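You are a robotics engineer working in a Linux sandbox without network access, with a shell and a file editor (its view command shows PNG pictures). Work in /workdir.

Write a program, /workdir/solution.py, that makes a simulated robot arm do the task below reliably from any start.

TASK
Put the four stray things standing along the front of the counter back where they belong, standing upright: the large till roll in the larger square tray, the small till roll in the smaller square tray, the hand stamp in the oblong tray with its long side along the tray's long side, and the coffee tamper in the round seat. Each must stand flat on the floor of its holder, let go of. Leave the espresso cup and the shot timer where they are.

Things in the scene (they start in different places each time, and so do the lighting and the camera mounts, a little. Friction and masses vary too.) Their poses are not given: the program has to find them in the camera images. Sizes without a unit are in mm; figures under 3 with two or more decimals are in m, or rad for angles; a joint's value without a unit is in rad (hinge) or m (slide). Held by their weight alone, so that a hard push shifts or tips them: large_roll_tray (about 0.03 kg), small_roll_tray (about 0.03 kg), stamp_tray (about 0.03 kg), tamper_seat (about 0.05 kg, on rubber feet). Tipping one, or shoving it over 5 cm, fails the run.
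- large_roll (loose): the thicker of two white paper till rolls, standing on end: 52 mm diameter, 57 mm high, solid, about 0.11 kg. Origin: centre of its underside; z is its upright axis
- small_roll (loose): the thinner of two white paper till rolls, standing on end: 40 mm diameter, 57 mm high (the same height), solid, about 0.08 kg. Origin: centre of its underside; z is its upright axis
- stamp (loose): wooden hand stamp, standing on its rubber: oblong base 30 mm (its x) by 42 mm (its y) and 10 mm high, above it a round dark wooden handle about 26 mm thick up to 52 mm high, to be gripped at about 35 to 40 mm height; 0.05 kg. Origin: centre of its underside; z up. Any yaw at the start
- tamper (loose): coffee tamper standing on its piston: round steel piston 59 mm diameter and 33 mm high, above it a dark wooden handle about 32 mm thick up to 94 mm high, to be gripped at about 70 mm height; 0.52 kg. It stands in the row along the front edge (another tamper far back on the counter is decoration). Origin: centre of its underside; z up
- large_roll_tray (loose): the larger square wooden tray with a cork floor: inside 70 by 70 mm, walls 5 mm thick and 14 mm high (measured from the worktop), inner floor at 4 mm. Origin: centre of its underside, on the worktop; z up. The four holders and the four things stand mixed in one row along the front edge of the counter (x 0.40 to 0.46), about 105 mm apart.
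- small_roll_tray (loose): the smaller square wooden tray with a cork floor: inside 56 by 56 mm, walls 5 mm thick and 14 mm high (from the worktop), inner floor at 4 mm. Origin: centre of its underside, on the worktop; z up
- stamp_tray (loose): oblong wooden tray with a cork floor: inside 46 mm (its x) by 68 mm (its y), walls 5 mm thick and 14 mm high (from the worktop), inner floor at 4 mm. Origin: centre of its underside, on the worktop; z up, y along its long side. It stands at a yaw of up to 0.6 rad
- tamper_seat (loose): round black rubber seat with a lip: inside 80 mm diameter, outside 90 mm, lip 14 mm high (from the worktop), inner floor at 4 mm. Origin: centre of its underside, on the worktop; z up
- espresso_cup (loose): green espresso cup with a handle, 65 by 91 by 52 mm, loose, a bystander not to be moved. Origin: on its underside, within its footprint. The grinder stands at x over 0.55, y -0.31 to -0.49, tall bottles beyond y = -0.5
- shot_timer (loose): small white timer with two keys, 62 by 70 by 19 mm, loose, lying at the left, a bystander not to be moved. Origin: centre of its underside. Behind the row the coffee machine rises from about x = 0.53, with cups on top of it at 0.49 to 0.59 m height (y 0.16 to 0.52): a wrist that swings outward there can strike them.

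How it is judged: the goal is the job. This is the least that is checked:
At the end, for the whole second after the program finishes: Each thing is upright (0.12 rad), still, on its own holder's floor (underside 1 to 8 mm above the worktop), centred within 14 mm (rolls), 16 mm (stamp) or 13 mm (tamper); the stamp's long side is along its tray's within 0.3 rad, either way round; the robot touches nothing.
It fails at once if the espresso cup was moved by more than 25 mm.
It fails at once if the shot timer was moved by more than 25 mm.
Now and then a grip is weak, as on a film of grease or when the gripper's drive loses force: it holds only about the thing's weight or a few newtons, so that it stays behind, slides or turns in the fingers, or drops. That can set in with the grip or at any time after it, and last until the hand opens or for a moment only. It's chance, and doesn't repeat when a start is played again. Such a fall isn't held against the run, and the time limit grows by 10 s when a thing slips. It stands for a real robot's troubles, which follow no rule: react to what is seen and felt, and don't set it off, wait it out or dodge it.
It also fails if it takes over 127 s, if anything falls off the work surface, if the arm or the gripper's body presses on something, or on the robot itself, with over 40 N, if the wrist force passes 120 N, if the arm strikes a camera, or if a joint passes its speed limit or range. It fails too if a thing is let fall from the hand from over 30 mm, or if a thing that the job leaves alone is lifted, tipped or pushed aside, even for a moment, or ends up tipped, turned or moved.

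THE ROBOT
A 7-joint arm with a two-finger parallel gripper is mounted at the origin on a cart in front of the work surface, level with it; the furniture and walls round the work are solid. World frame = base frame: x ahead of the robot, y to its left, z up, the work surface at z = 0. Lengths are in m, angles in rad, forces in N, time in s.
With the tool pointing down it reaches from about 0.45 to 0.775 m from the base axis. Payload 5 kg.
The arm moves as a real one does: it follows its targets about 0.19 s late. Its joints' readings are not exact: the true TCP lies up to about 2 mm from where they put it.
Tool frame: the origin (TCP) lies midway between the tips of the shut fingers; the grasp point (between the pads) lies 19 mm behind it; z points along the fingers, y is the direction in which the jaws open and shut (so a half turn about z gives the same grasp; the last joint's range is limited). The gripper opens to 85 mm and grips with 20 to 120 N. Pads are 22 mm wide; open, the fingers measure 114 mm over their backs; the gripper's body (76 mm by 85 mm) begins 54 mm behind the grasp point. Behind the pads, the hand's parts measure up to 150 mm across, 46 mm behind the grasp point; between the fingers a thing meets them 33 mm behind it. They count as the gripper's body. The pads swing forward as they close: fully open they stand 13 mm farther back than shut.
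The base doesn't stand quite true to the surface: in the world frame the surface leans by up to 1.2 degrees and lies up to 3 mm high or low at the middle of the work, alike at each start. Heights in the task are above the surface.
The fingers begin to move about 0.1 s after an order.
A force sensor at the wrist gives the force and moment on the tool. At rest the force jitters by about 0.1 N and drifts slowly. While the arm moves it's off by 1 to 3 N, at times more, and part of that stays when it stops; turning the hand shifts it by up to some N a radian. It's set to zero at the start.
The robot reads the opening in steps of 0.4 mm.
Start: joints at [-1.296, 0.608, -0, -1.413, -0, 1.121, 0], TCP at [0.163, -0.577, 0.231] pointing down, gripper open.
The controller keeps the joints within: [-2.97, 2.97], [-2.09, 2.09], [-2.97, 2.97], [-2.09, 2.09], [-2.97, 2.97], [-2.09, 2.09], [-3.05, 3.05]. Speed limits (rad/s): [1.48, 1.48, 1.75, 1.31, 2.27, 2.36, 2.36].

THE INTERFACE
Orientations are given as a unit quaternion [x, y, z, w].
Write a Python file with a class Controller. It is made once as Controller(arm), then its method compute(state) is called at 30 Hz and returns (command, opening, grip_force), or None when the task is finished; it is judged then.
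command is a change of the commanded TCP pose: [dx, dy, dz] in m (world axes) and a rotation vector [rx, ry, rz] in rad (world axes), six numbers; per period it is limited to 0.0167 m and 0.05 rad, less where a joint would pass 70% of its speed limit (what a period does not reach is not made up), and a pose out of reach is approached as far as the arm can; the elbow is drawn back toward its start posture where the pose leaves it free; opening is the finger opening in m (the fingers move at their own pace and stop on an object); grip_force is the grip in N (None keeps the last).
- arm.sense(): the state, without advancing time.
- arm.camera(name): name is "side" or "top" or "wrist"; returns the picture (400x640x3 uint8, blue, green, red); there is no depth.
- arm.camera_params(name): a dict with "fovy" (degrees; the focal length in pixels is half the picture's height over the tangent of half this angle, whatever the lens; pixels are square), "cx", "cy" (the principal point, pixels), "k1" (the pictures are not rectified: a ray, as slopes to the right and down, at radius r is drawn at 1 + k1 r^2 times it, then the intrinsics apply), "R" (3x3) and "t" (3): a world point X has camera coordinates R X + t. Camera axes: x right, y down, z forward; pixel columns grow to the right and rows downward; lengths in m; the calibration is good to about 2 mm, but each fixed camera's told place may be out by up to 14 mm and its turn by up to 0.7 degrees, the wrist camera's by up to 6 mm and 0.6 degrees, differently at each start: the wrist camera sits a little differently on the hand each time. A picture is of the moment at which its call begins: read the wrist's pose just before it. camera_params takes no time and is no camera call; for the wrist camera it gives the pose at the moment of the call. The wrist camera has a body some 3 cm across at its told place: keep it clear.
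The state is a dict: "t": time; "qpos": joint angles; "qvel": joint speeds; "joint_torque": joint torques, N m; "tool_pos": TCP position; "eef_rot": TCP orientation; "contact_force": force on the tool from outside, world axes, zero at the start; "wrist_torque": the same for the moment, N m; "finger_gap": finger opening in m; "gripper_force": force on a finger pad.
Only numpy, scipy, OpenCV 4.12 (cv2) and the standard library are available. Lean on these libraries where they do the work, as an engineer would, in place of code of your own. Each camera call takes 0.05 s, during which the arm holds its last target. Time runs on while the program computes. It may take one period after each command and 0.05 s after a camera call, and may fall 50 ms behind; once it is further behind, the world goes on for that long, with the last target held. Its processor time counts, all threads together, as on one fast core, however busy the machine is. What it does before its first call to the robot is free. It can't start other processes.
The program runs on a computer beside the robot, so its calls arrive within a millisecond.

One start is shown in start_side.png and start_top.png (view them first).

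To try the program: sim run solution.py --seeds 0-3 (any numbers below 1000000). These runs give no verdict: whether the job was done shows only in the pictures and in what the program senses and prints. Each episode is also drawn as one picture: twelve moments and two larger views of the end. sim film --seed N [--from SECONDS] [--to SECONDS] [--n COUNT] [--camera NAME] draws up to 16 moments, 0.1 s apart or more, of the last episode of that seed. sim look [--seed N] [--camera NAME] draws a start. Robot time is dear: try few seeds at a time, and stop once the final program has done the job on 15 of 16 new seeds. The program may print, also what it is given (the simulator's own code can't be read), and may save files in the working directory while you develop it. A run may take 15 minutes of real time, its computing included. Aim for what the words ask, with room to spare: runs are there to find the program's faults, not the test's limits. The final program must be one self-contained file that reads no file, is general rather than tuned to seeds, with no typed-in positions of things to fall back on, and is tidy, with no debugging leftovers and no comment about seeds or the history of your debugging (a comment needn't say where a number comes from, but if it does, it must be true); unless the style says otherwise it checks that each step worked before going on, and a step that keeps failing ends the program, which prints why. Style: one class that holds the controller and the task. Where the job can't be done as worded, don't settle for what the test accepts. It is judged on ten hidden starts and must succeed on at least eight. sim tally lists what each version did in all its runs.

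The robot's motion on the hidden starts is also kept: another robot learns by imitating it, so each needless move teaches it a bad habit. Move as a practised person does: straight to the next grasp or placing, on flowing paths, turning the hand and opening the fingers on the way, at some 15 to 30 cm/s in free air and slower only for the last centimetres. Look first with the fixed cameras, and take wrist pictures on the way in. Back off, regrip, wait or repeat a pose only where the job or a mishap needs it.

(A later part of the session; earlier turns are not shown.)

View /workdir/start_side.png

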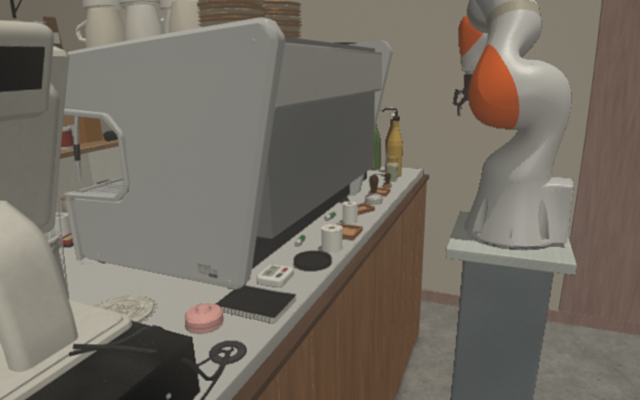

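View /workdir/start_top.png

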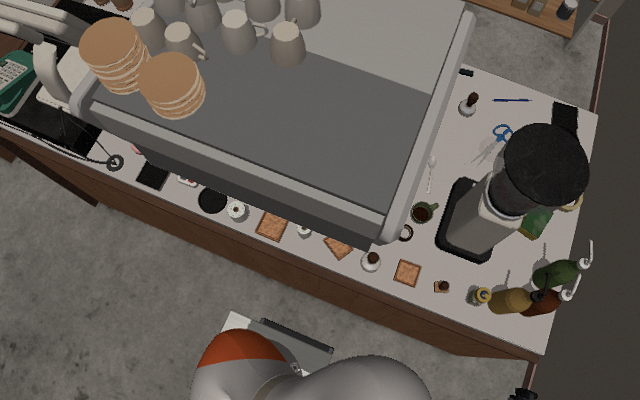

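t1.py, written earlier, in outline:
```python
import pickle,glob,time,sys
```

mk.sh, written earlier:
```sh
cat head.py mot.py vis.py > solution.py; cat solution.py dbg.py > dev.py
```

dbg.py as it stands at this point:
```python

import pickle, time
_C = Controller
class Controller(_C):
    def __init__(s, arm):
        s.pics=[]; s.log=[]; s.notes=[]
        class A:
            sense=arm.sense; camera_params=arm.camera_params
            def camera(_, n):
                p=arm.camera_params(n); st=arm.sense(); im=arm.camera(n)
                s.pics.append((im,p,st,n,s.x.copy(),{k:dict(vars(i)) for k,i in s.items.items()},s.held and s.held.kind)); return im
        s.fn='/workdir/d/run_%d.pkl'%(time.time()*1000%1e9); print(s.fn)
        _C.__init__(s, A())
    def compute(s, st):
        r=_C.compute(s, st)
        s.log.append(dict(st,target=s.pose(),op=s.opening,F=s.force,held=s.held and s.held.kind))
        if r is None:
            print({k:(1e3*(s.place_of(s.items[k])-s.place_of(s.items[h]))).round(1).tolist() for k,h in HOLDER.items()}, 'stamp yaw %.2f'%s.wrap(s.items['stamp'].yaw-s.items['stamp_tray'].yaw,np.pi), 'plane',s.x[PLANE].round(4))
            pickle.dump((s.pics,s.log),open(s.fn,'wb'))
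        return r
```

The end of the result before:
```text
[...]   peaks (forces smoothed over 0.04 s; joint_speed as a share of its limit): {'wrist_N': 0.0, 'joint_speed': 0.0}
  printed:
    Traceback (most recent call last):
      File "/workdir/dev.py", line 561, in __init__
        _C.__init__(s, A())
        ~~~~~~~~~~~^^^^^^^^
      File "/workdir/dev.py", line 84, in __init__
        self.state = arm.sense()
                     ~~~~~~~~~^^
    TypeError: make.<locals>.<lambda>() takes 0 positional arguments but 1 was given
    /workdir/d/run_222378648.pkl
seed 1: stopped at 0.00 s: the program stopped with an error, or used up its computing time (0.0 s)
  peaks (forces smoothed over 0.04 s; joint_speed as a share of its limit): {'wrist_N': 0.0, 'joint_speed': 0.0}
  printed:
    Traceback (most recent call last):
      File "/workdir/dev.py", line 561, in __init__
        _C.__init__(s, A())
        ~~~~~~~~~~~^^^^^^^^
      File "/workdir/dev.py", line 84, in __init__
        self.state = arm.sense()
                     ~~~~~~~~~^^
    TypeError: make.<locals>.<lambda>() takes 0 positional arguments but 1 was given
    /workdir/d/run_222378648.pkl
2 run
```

```bash
cd /workdir; sed -i 's/sense=arm.sense; camera_params=arm.camera_params/sense=staticmethod(arm.sense); camera_params=staticmethod(arm.camera_params)/; s/time.time()\*1000%1e9/time.time_ns()%10**12/' dbg.py; sh mk.sh; sim run dev.py --seeds 0-1
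```

```text
seed 0: ran (22.52 s, 0.43 s of it while the program computed)
  peaks (forces smoothed over 0.04 s; joint_speed as a share of its limit): {'wrist_N': 95.31, 'joint_speed': 0.48}
  printed:
    /workdir/d/run_386011352129.pkl
    stamp touch None dz -1.0 gap 0.024426 t 6.5333
    large_roll touch None dz 1.6 gap 0.050976 t 12.4333
    small_roll touch None dz -0.1 gap 0.038939999999999995 t 16.2667
    tamper touch None dz 0.3 gap 0.029382 t 20.25
    {'large_roll': [0.9, 3.1], 'small_roll': [0.3, 0.9], 'stamp': [-18.6, -14.8], 'tamper': [0.0, 0.0]} stamp yaw -1.54 plane [-0.0015  0.0064 -0.0076]
seed 1: ran (24.62 s, 0.42 s of it while the program computed)
  peaks (forces smoothed over 0.04 s; joint_speed as a share of its limit): {'wrist_N': 83.96, 'joint_speed': 0.49}
  printed:
    /workdir/d/run_385923311446.pkl
    tamper touch None dz -2.6 gap 0.029382 t 8.2
    small_roll touch None dz -0.3 gap 0.038939999999999995 t 13.1167
    stamp touch None dz 7.2 gap 0.024072 t 17.7333
    large_roll touch None dz 0.4 gap 0.050976 t 22.3833
    {'large_roll': [0.0, 0.0], 'small_roll': [-0.1, 0.8], 'stamp': [-9.5, -20.8], 'tamper': [-0.6, -1.7]} stamp yaw 0.79 plane [-0.0013  0.0016 -0.0077]
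seed 0 drawn, picture: /workdir/pics/film_40_0.png
seed 1 drawn, picture: /workdir/pics/film_40_1.png
2 run
```

View /workdir/pics/film_40_1.png

```bash
cd /workdir; python3 -c "import matplotlib; print(matplotlib.__version__)"; cat > pl.py <<'E'
import sys,pickle,numpy as np,cv2
P,L=pickle.load(open(sys.argv[1],'rb'))
t=np.array([l['t'] for l in L]); g=lambda k:np.array([l[k] for l in L],float)
t0,t1=(float(sys.argv[2]),float(sys.argv[3])) if len(sys.argv)>3 else (0,t[-1])
m=(t>=t0)&(t<=t1); W=1800
def panel(name,ys,x=None,H=190):
    im=np.full((H,W,3),255,'uint8'); lo=min(y[m].min() for y in ys); hi=max(y[m].max() for y in ys)+1e-9
    for y,c in zip(ys,[(200,0,0),(0,150,0),(0,0,220),(0,0,0)]):
        X=(t-t0)/(t1-t0) if x is None else (.45-x[ys.index(y) if False else 0])/.9
        cv2.polylines(im,[np.c_[X[m]*(W-1),(H-5)-(y[m]-lo)/(hi-lo)*(H-10)].astype('int32')],False,c,1,cv2.LINE_AA)
    if x is None:
        for s in range(int(t0)+1,int(t1)+1): X=int((s-t0)/(t1-t0)*W); im[::5,min(X,W-1)]=150; cv2.putText(im,str(s),(X,H-3),0,.4,(0,0,0))
    cv2.putText(im,'%s %.3f..%.3f'%(name,lo,hi),(3,14),0,.5,(0,0,0)); im[-1]=0; return im
p=g('tool_pos'); T=g('target'); v=np.r_[0,np.linalg.norm(np.diff(p,axis=0),axis=1)/np.diff(t)]
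cv2.imwrite('m.png',np.vstack([panel('z',[p[:,2],T[:,2]]),panel('y',[p[:,1],T[:,1]]),panel('speed',[v]),panel('F',list(g('contact_force').T.clip(-12,25))),panel('gap',[g('finger_gap'),g('op')]),panel('gf',[g('gripper_force')]),panel('q7',[g('qpos')[:,6]],H=80),panel('yz',[p[:,2]],[p[:,1]],H=450)]))
E
python3 pl.py d/run_385923311446.pkl
cat > sh.py <<'E'
from t1 import *
P,L=pickle.load(open(sys.argv[1],'rb')); t0,t1=float(sys.argv[2]),float(sys.argv[3]); ims=[]
c=Controller.__new__(Controller); c.start_filter()
for i,(im,p,st,n,x,items,held) in enumerate(P):
    if n=='wrist' and t0<=st['t']<=t1:
        x,items=P[min(i+1,len(P)-1)][4:6]; c.x=x; v=c.make_view(n,im,p); im=im.copy()
        if len(sys.argv)<5:
          for k,it in items.items():
            if k!=held and not it.get('lying') and c.in_camera(v,c.on_top(x[it['index']]))[2]>.08: draw(c,v,im,k,c.on_top(x[it['index']],it['base']),Rotation.from_euler('z',it['yaw']).as_matrix(),1)
        cv2.putText(im,'%.2f z%.3f'%(st['t'],st['tool_pos'][2]),(5,20),0,.7,(0,255,255),2); ims.append(im)
ims=ims[:15]; ims+=[ims[0]*0]*(-len(ims)%3)
cv2.imwrite('m2.png',np.vstack([np.hstack(ims[i:i+3]) for i in range(0,len(ims),3)]))
E
python3 sh.py d/run_385923311446.pkl 13.5 19
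```

View /workdir/m.png

View /workdir/m2.png

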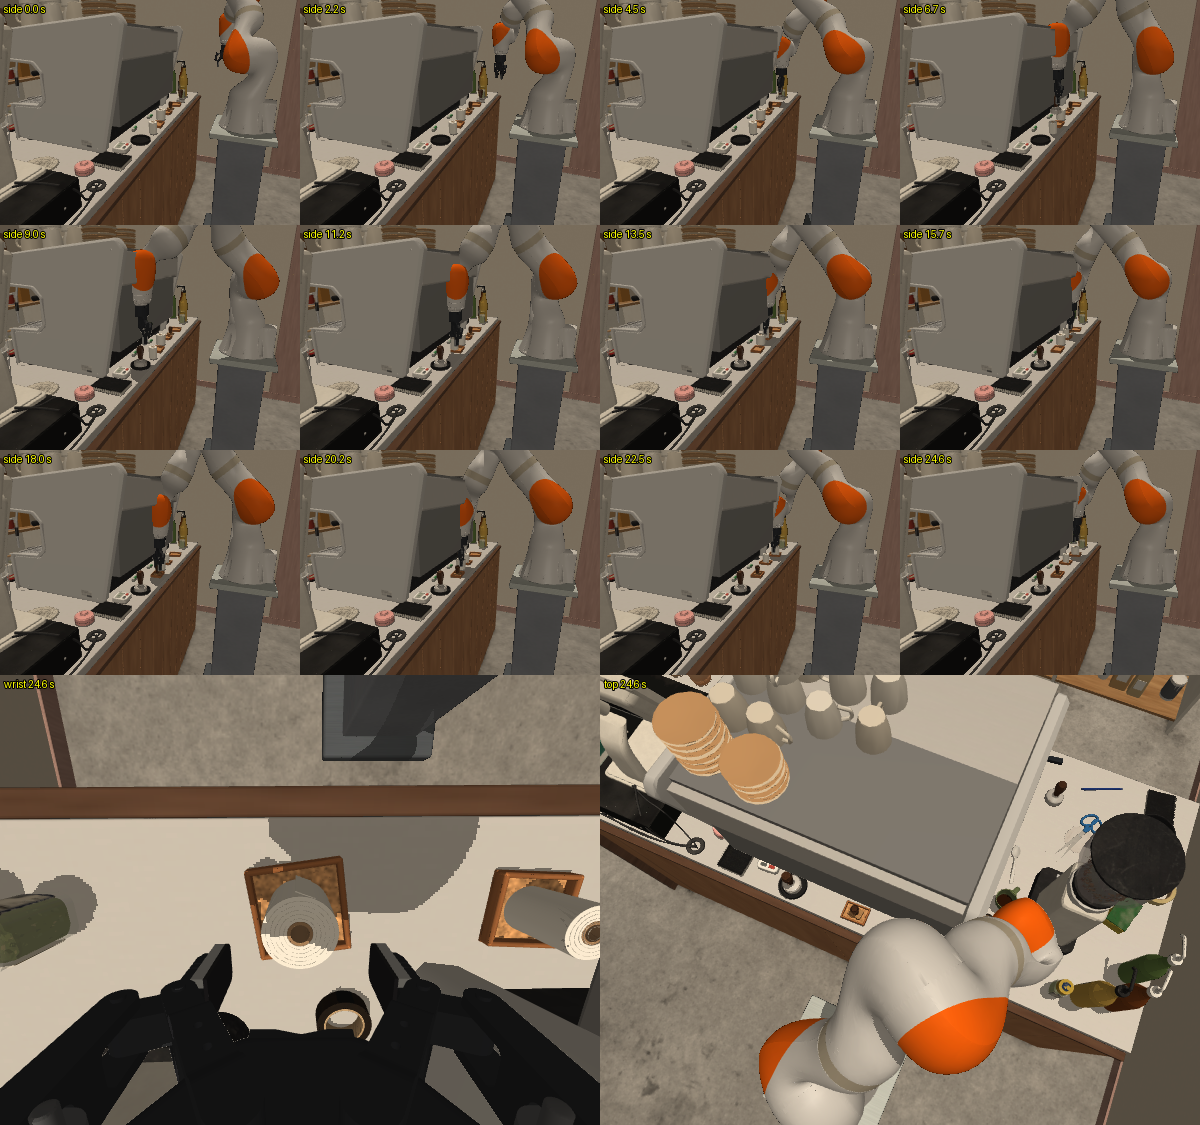

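```text
Traceback (most recent call last):
  File "<string>", line 1, in <module>
    import matplotlib; print(matplotlib.__version__)
    ^^^^^^^^^^^^^^^^^
ModuleNotFoundError: No module named 'matplotlib'
```

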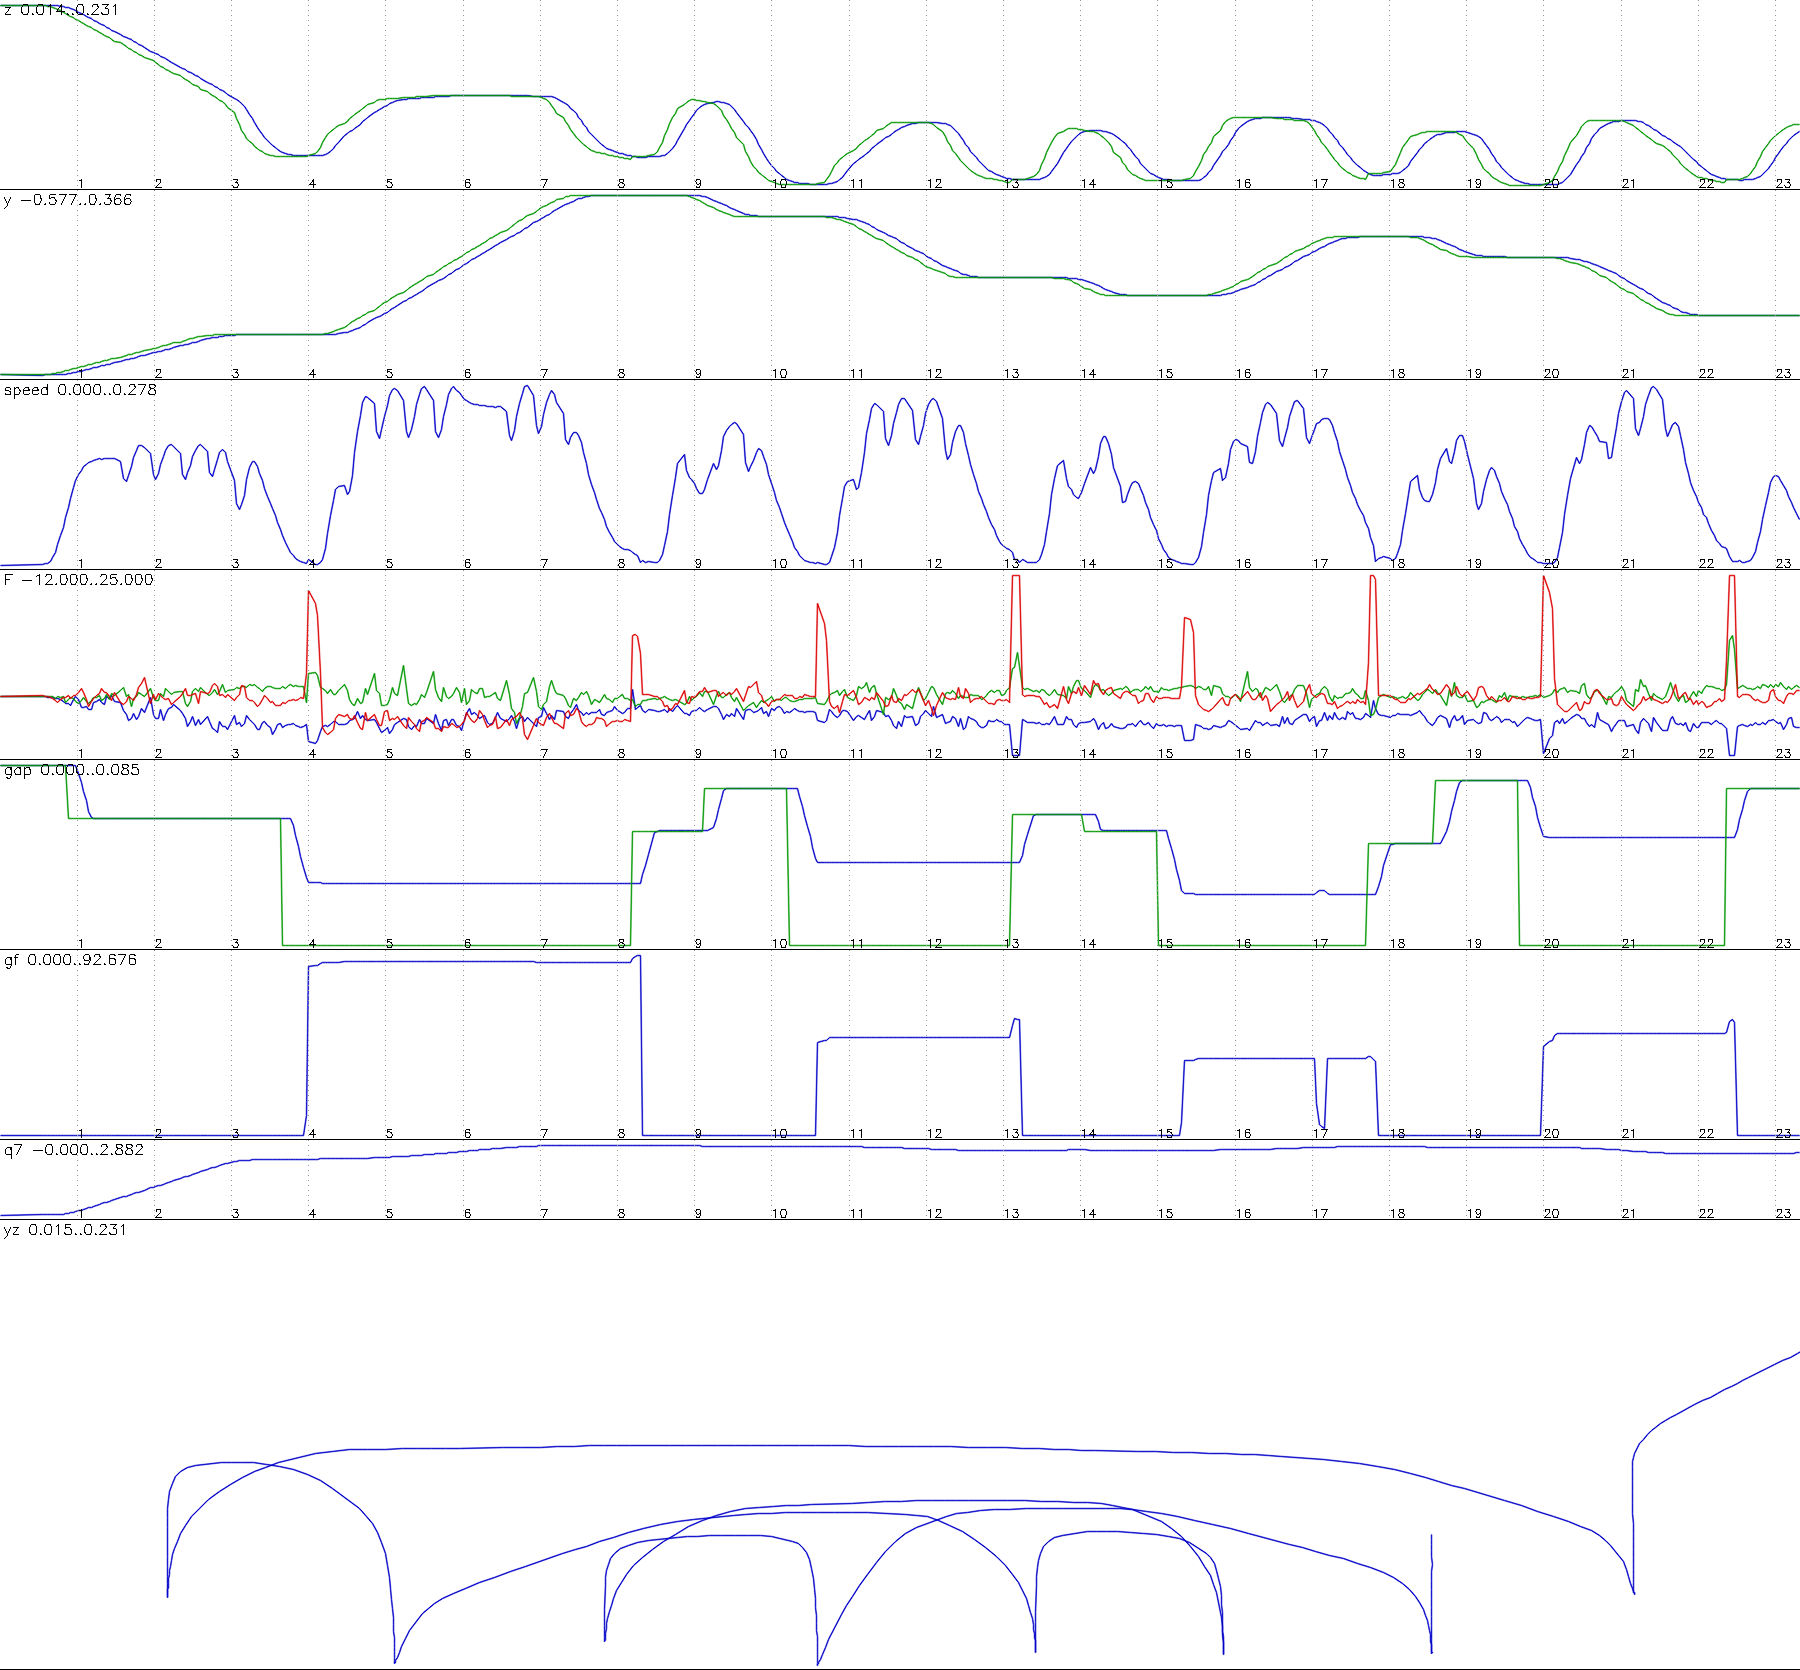

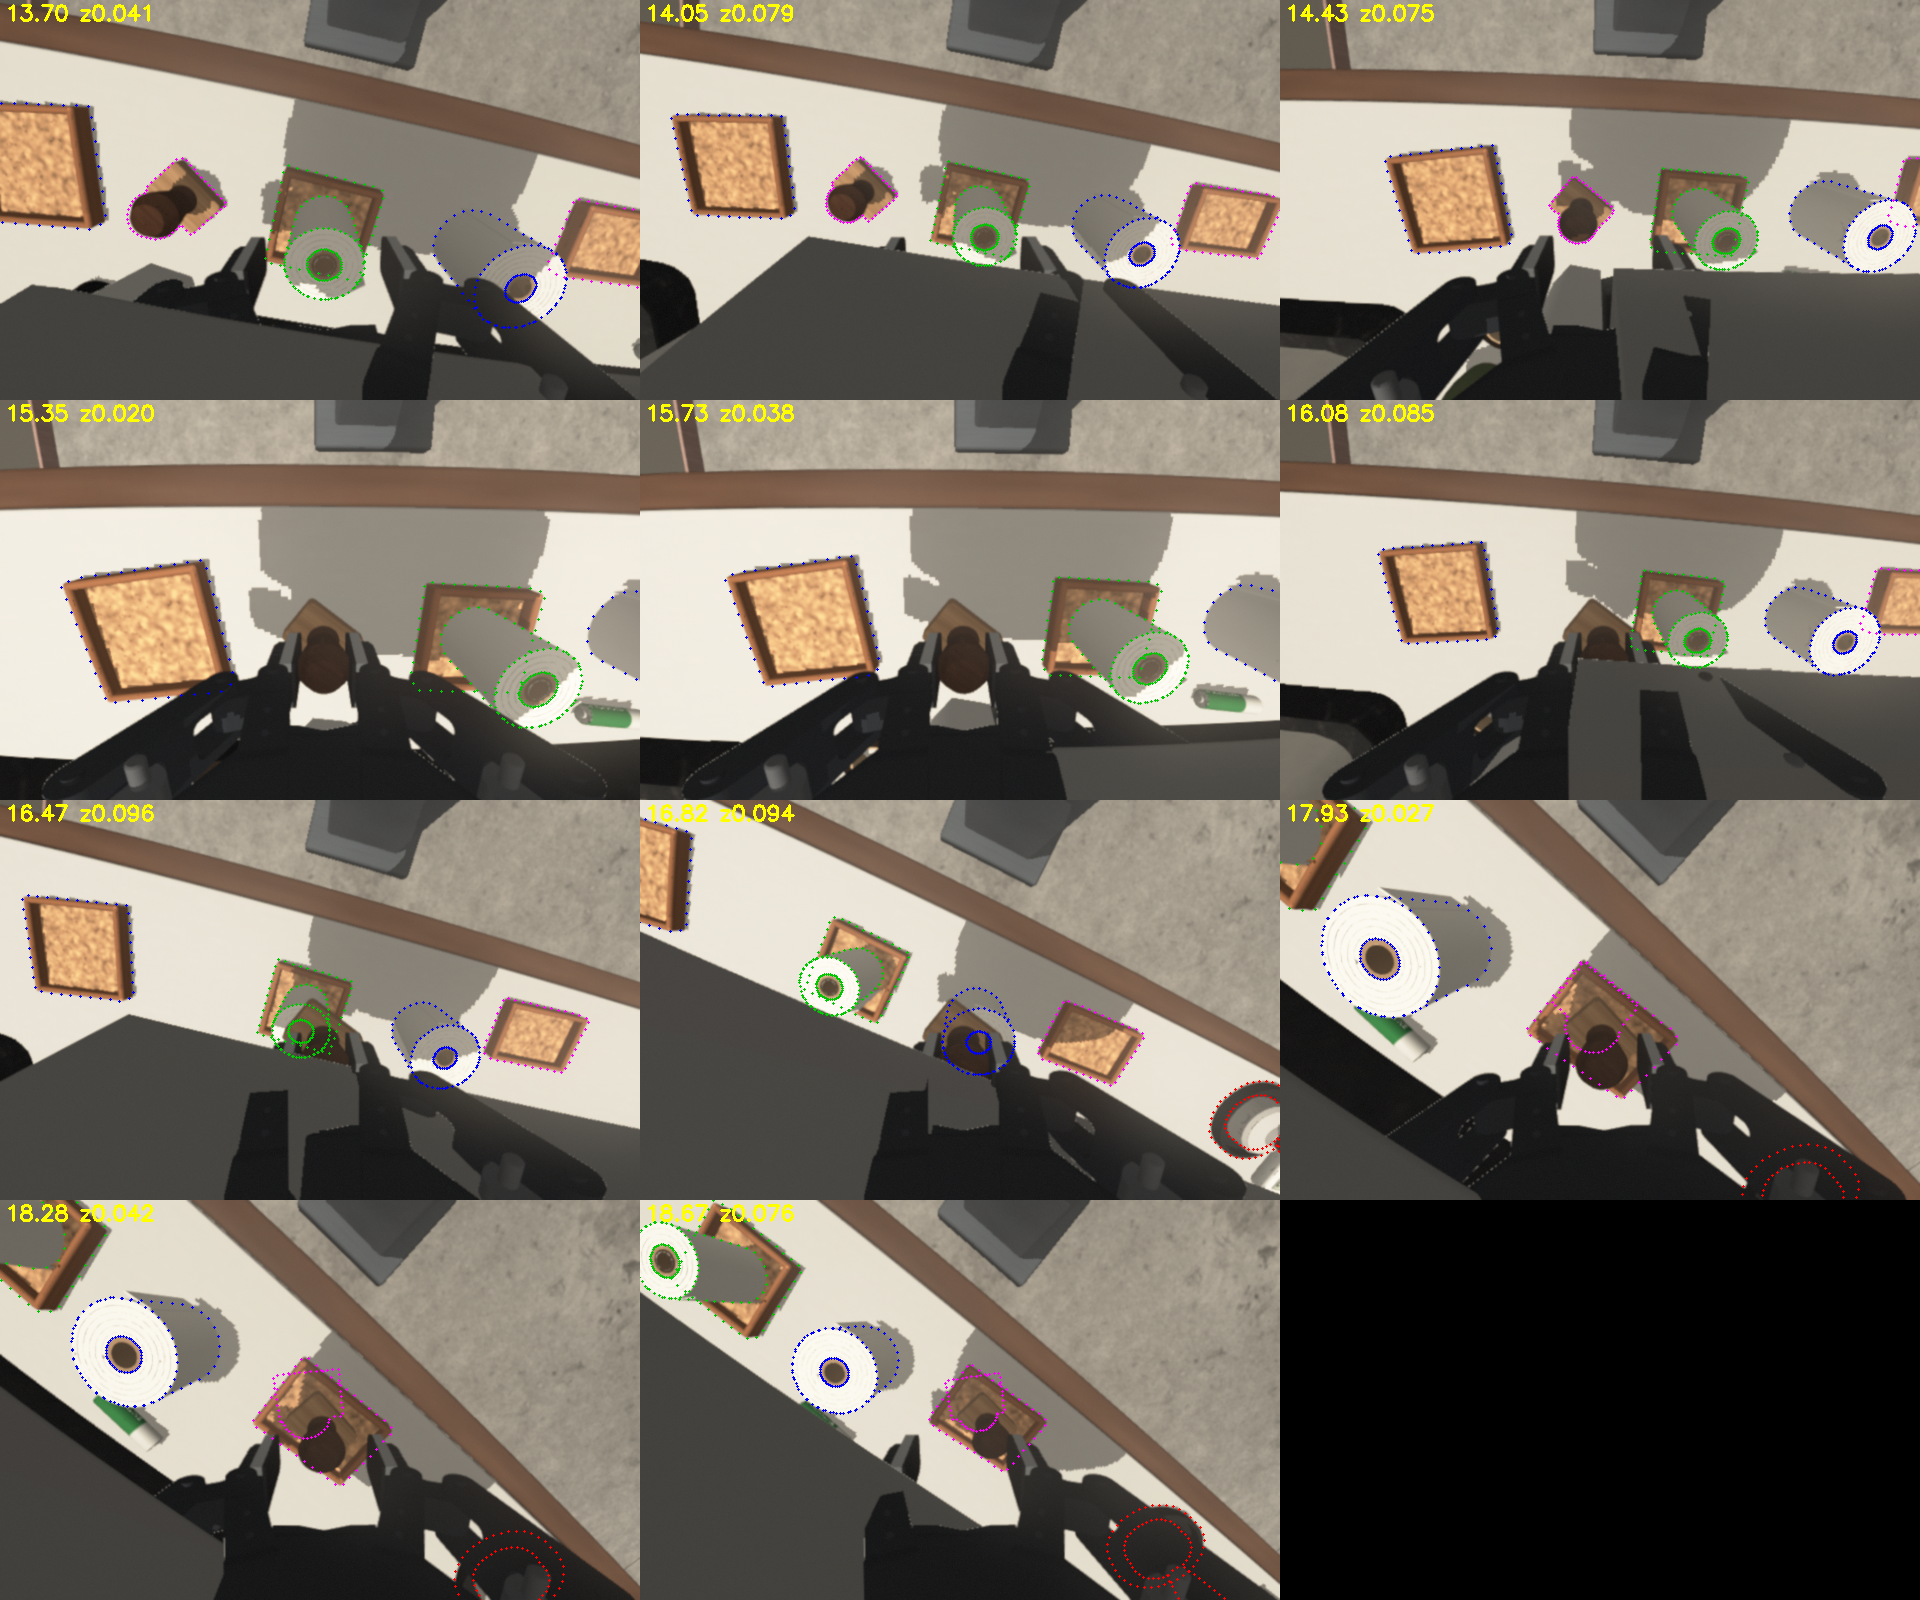

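```bash
cd /workdir; python3 - <<'E'
import pickle,numpy as np
from scipy.optimize import least_squares
from scipy.signal import lfilter
for f in ['d/run_385923311446.pkl','d/run_386011352129.pkl']:
    P,L=pickle.load(open(f,'rb')); g=lambda k:np.array([l[k] for l in L],float); t=g('t'); p=g('tool_pos'); T=g('target'); F=g('contact_force')
    op=g('op')
    for i in np.where((op[1:]>0)&(op[:-1]==0))[0]:
        print('--'); print('z ',((p[i-5:i+8,2]-p[i,2])*1e3).round(1)); print('T ',((T[i-5:i+8,2]-p[i,2])*1e3).round(1)); print('F ',F[i-5:i+8,2].round(0))
    tt=np.arange(0,t[-1],.002); tc=np.r_[t[1:]-1/30,t[-1]]
    U=T[np.clip(np.searchsorted(tc,tt,'right')-1,0,None),1]
    def sim(a):
        u=U-U[0]
        for tau in a[1:]: k=1-np.exp(-.002/abs(tau)); u=lfilter([k],[1,k-1],u)
        return np.interp(t-a[0],tt,u)+U[0]-p[:,1]
    r=least_squares(sim,[.05,.05,.08]); print(r.x,np.abs(r.fun).max())
E
```

```text
--
z  [ 4.1  3.2  2.3  1.5  0.7  0.  -0.6 -1.1 -1.6 -1.7 -1.7 -1.6 -1.4]
T  [-1.  -1.7 -2.4 -3.  -3.7 -4.4 -0.6 -0.6 -0.6 -0.6 -0.6 -0.6  0.5]
F  [-5. -5. -5. -5. -5. -5. 13. 13. 12.  9.  0.  0.  0.]
--
z  [ 4.9  3.7  2.6  1.7  0.8  0.  -0.6 -0.9 -1.1 -1.1 -1.3 -1.4 -1.3]
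T  [-1.3 -2.  -2.7 -3.3 -4.  -4.7 -0.6 -0.6 -0.6 -0.6 -0.6 -0.6  0.5]
F  [ -1.  -1.  -1.  -1.  -1.  -1.  62. 103.  87.  81.   0.  -0.   0.]
--
z  [13.8 10.5  7.4  4.7  2.2  0.  -1.8 -3.2 -4.1 -4.3 -4.1 -3.8 -3.4]
T  [-4.4 -6.1 -6.9 -7.7 -8.1 -8.7 -1.8 -1.8 -1.8 -1.8 -1.8 -1.8 -0.7]
F  [-1. -1. -1. -1. -1. -2.  7. 30. 27. 24.  0.  0.  0.]
--
z  [ 5.7  4.2  2.9  1.8  0.9  0.  -0.8 -1.2 -1.3 -1.2 -1.4 -1.6 -1.5]
T  [-1.5 -2.2 -2.8 -3.5 -4.2 -4.8 -0.8 -0.8 -0.8 -0.8 -0.8 -0.8  0.1]
F  [-2. -1. -1. -0. -1. -1.  8. 66. 77. 58. -0. -0.  0.]
[0.05707607 0.0459167  0.09974337] 0.00045835860300888487
--
z  [ 4.8  3.7  2.6  1.7  0.8  0.  -0.7 -1.  -1.2 -1.1 -1.3 -1.4 -1.4]
T  [-1.3 -2.  -2.7 -3.3 -4.  -4.7 -0.7 -0.7 -0.7 -0.7 -0.7 -0.7  0.5]
F  [-0. -1. -1. -1. -1. -1. 24. 54. 68. 57. -1. -0. -0.]
--
z  [ 7.6  5.6  3.8  2.4  1.1  0.  -0.8 -1.  -1.2 -1.2 -1.5 -1.7 -1.7]
T  [-2.  -2.7 -3.4 -4.  -4.7 -5.4 -0.8 -0.8 -0.8 -0.8 -0.8 -0.8  0.4]
F  [-1. -2. -2. -1. -2. -2. 50. 77. 62. 56. -1. -0.  0.]
--
z  [ 5.1  3.8  2.7  1.7  0.8  0.  -0.5 -0.7 -0.9 -1.2 -1.4 -1.4 -1.3]
T  [-1.4 -2.1 -2.7 -3.4 -4.1 -4.7 -0.5 -0.5 -0.5 -0.5 -0.5 -0.5  0.6]
F  [ -1.  -1.  -2.  -1.  -2.  -1.  77. 114.  37.  64.   0.  -0.   0.]
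--
z  [ 5.2  3.8  2.7  1.7  0.8  0.  -0.7 -1.  -1.1 -1.  -1.2 -1.4 -1.3]
T  [-1.3 -2.  -2.6 -3.3 -4.  -4.6 -0.7 -0.7 -0.7 -0.7 -0.7 -0.7  0.2]
F  [-6. -6. -5. -4. -5. -5. 44. 78. 93. 79. -1. -0. -0.]
[0.0591167  0.04310813 0.10048457] 0.0005269078901272706
```

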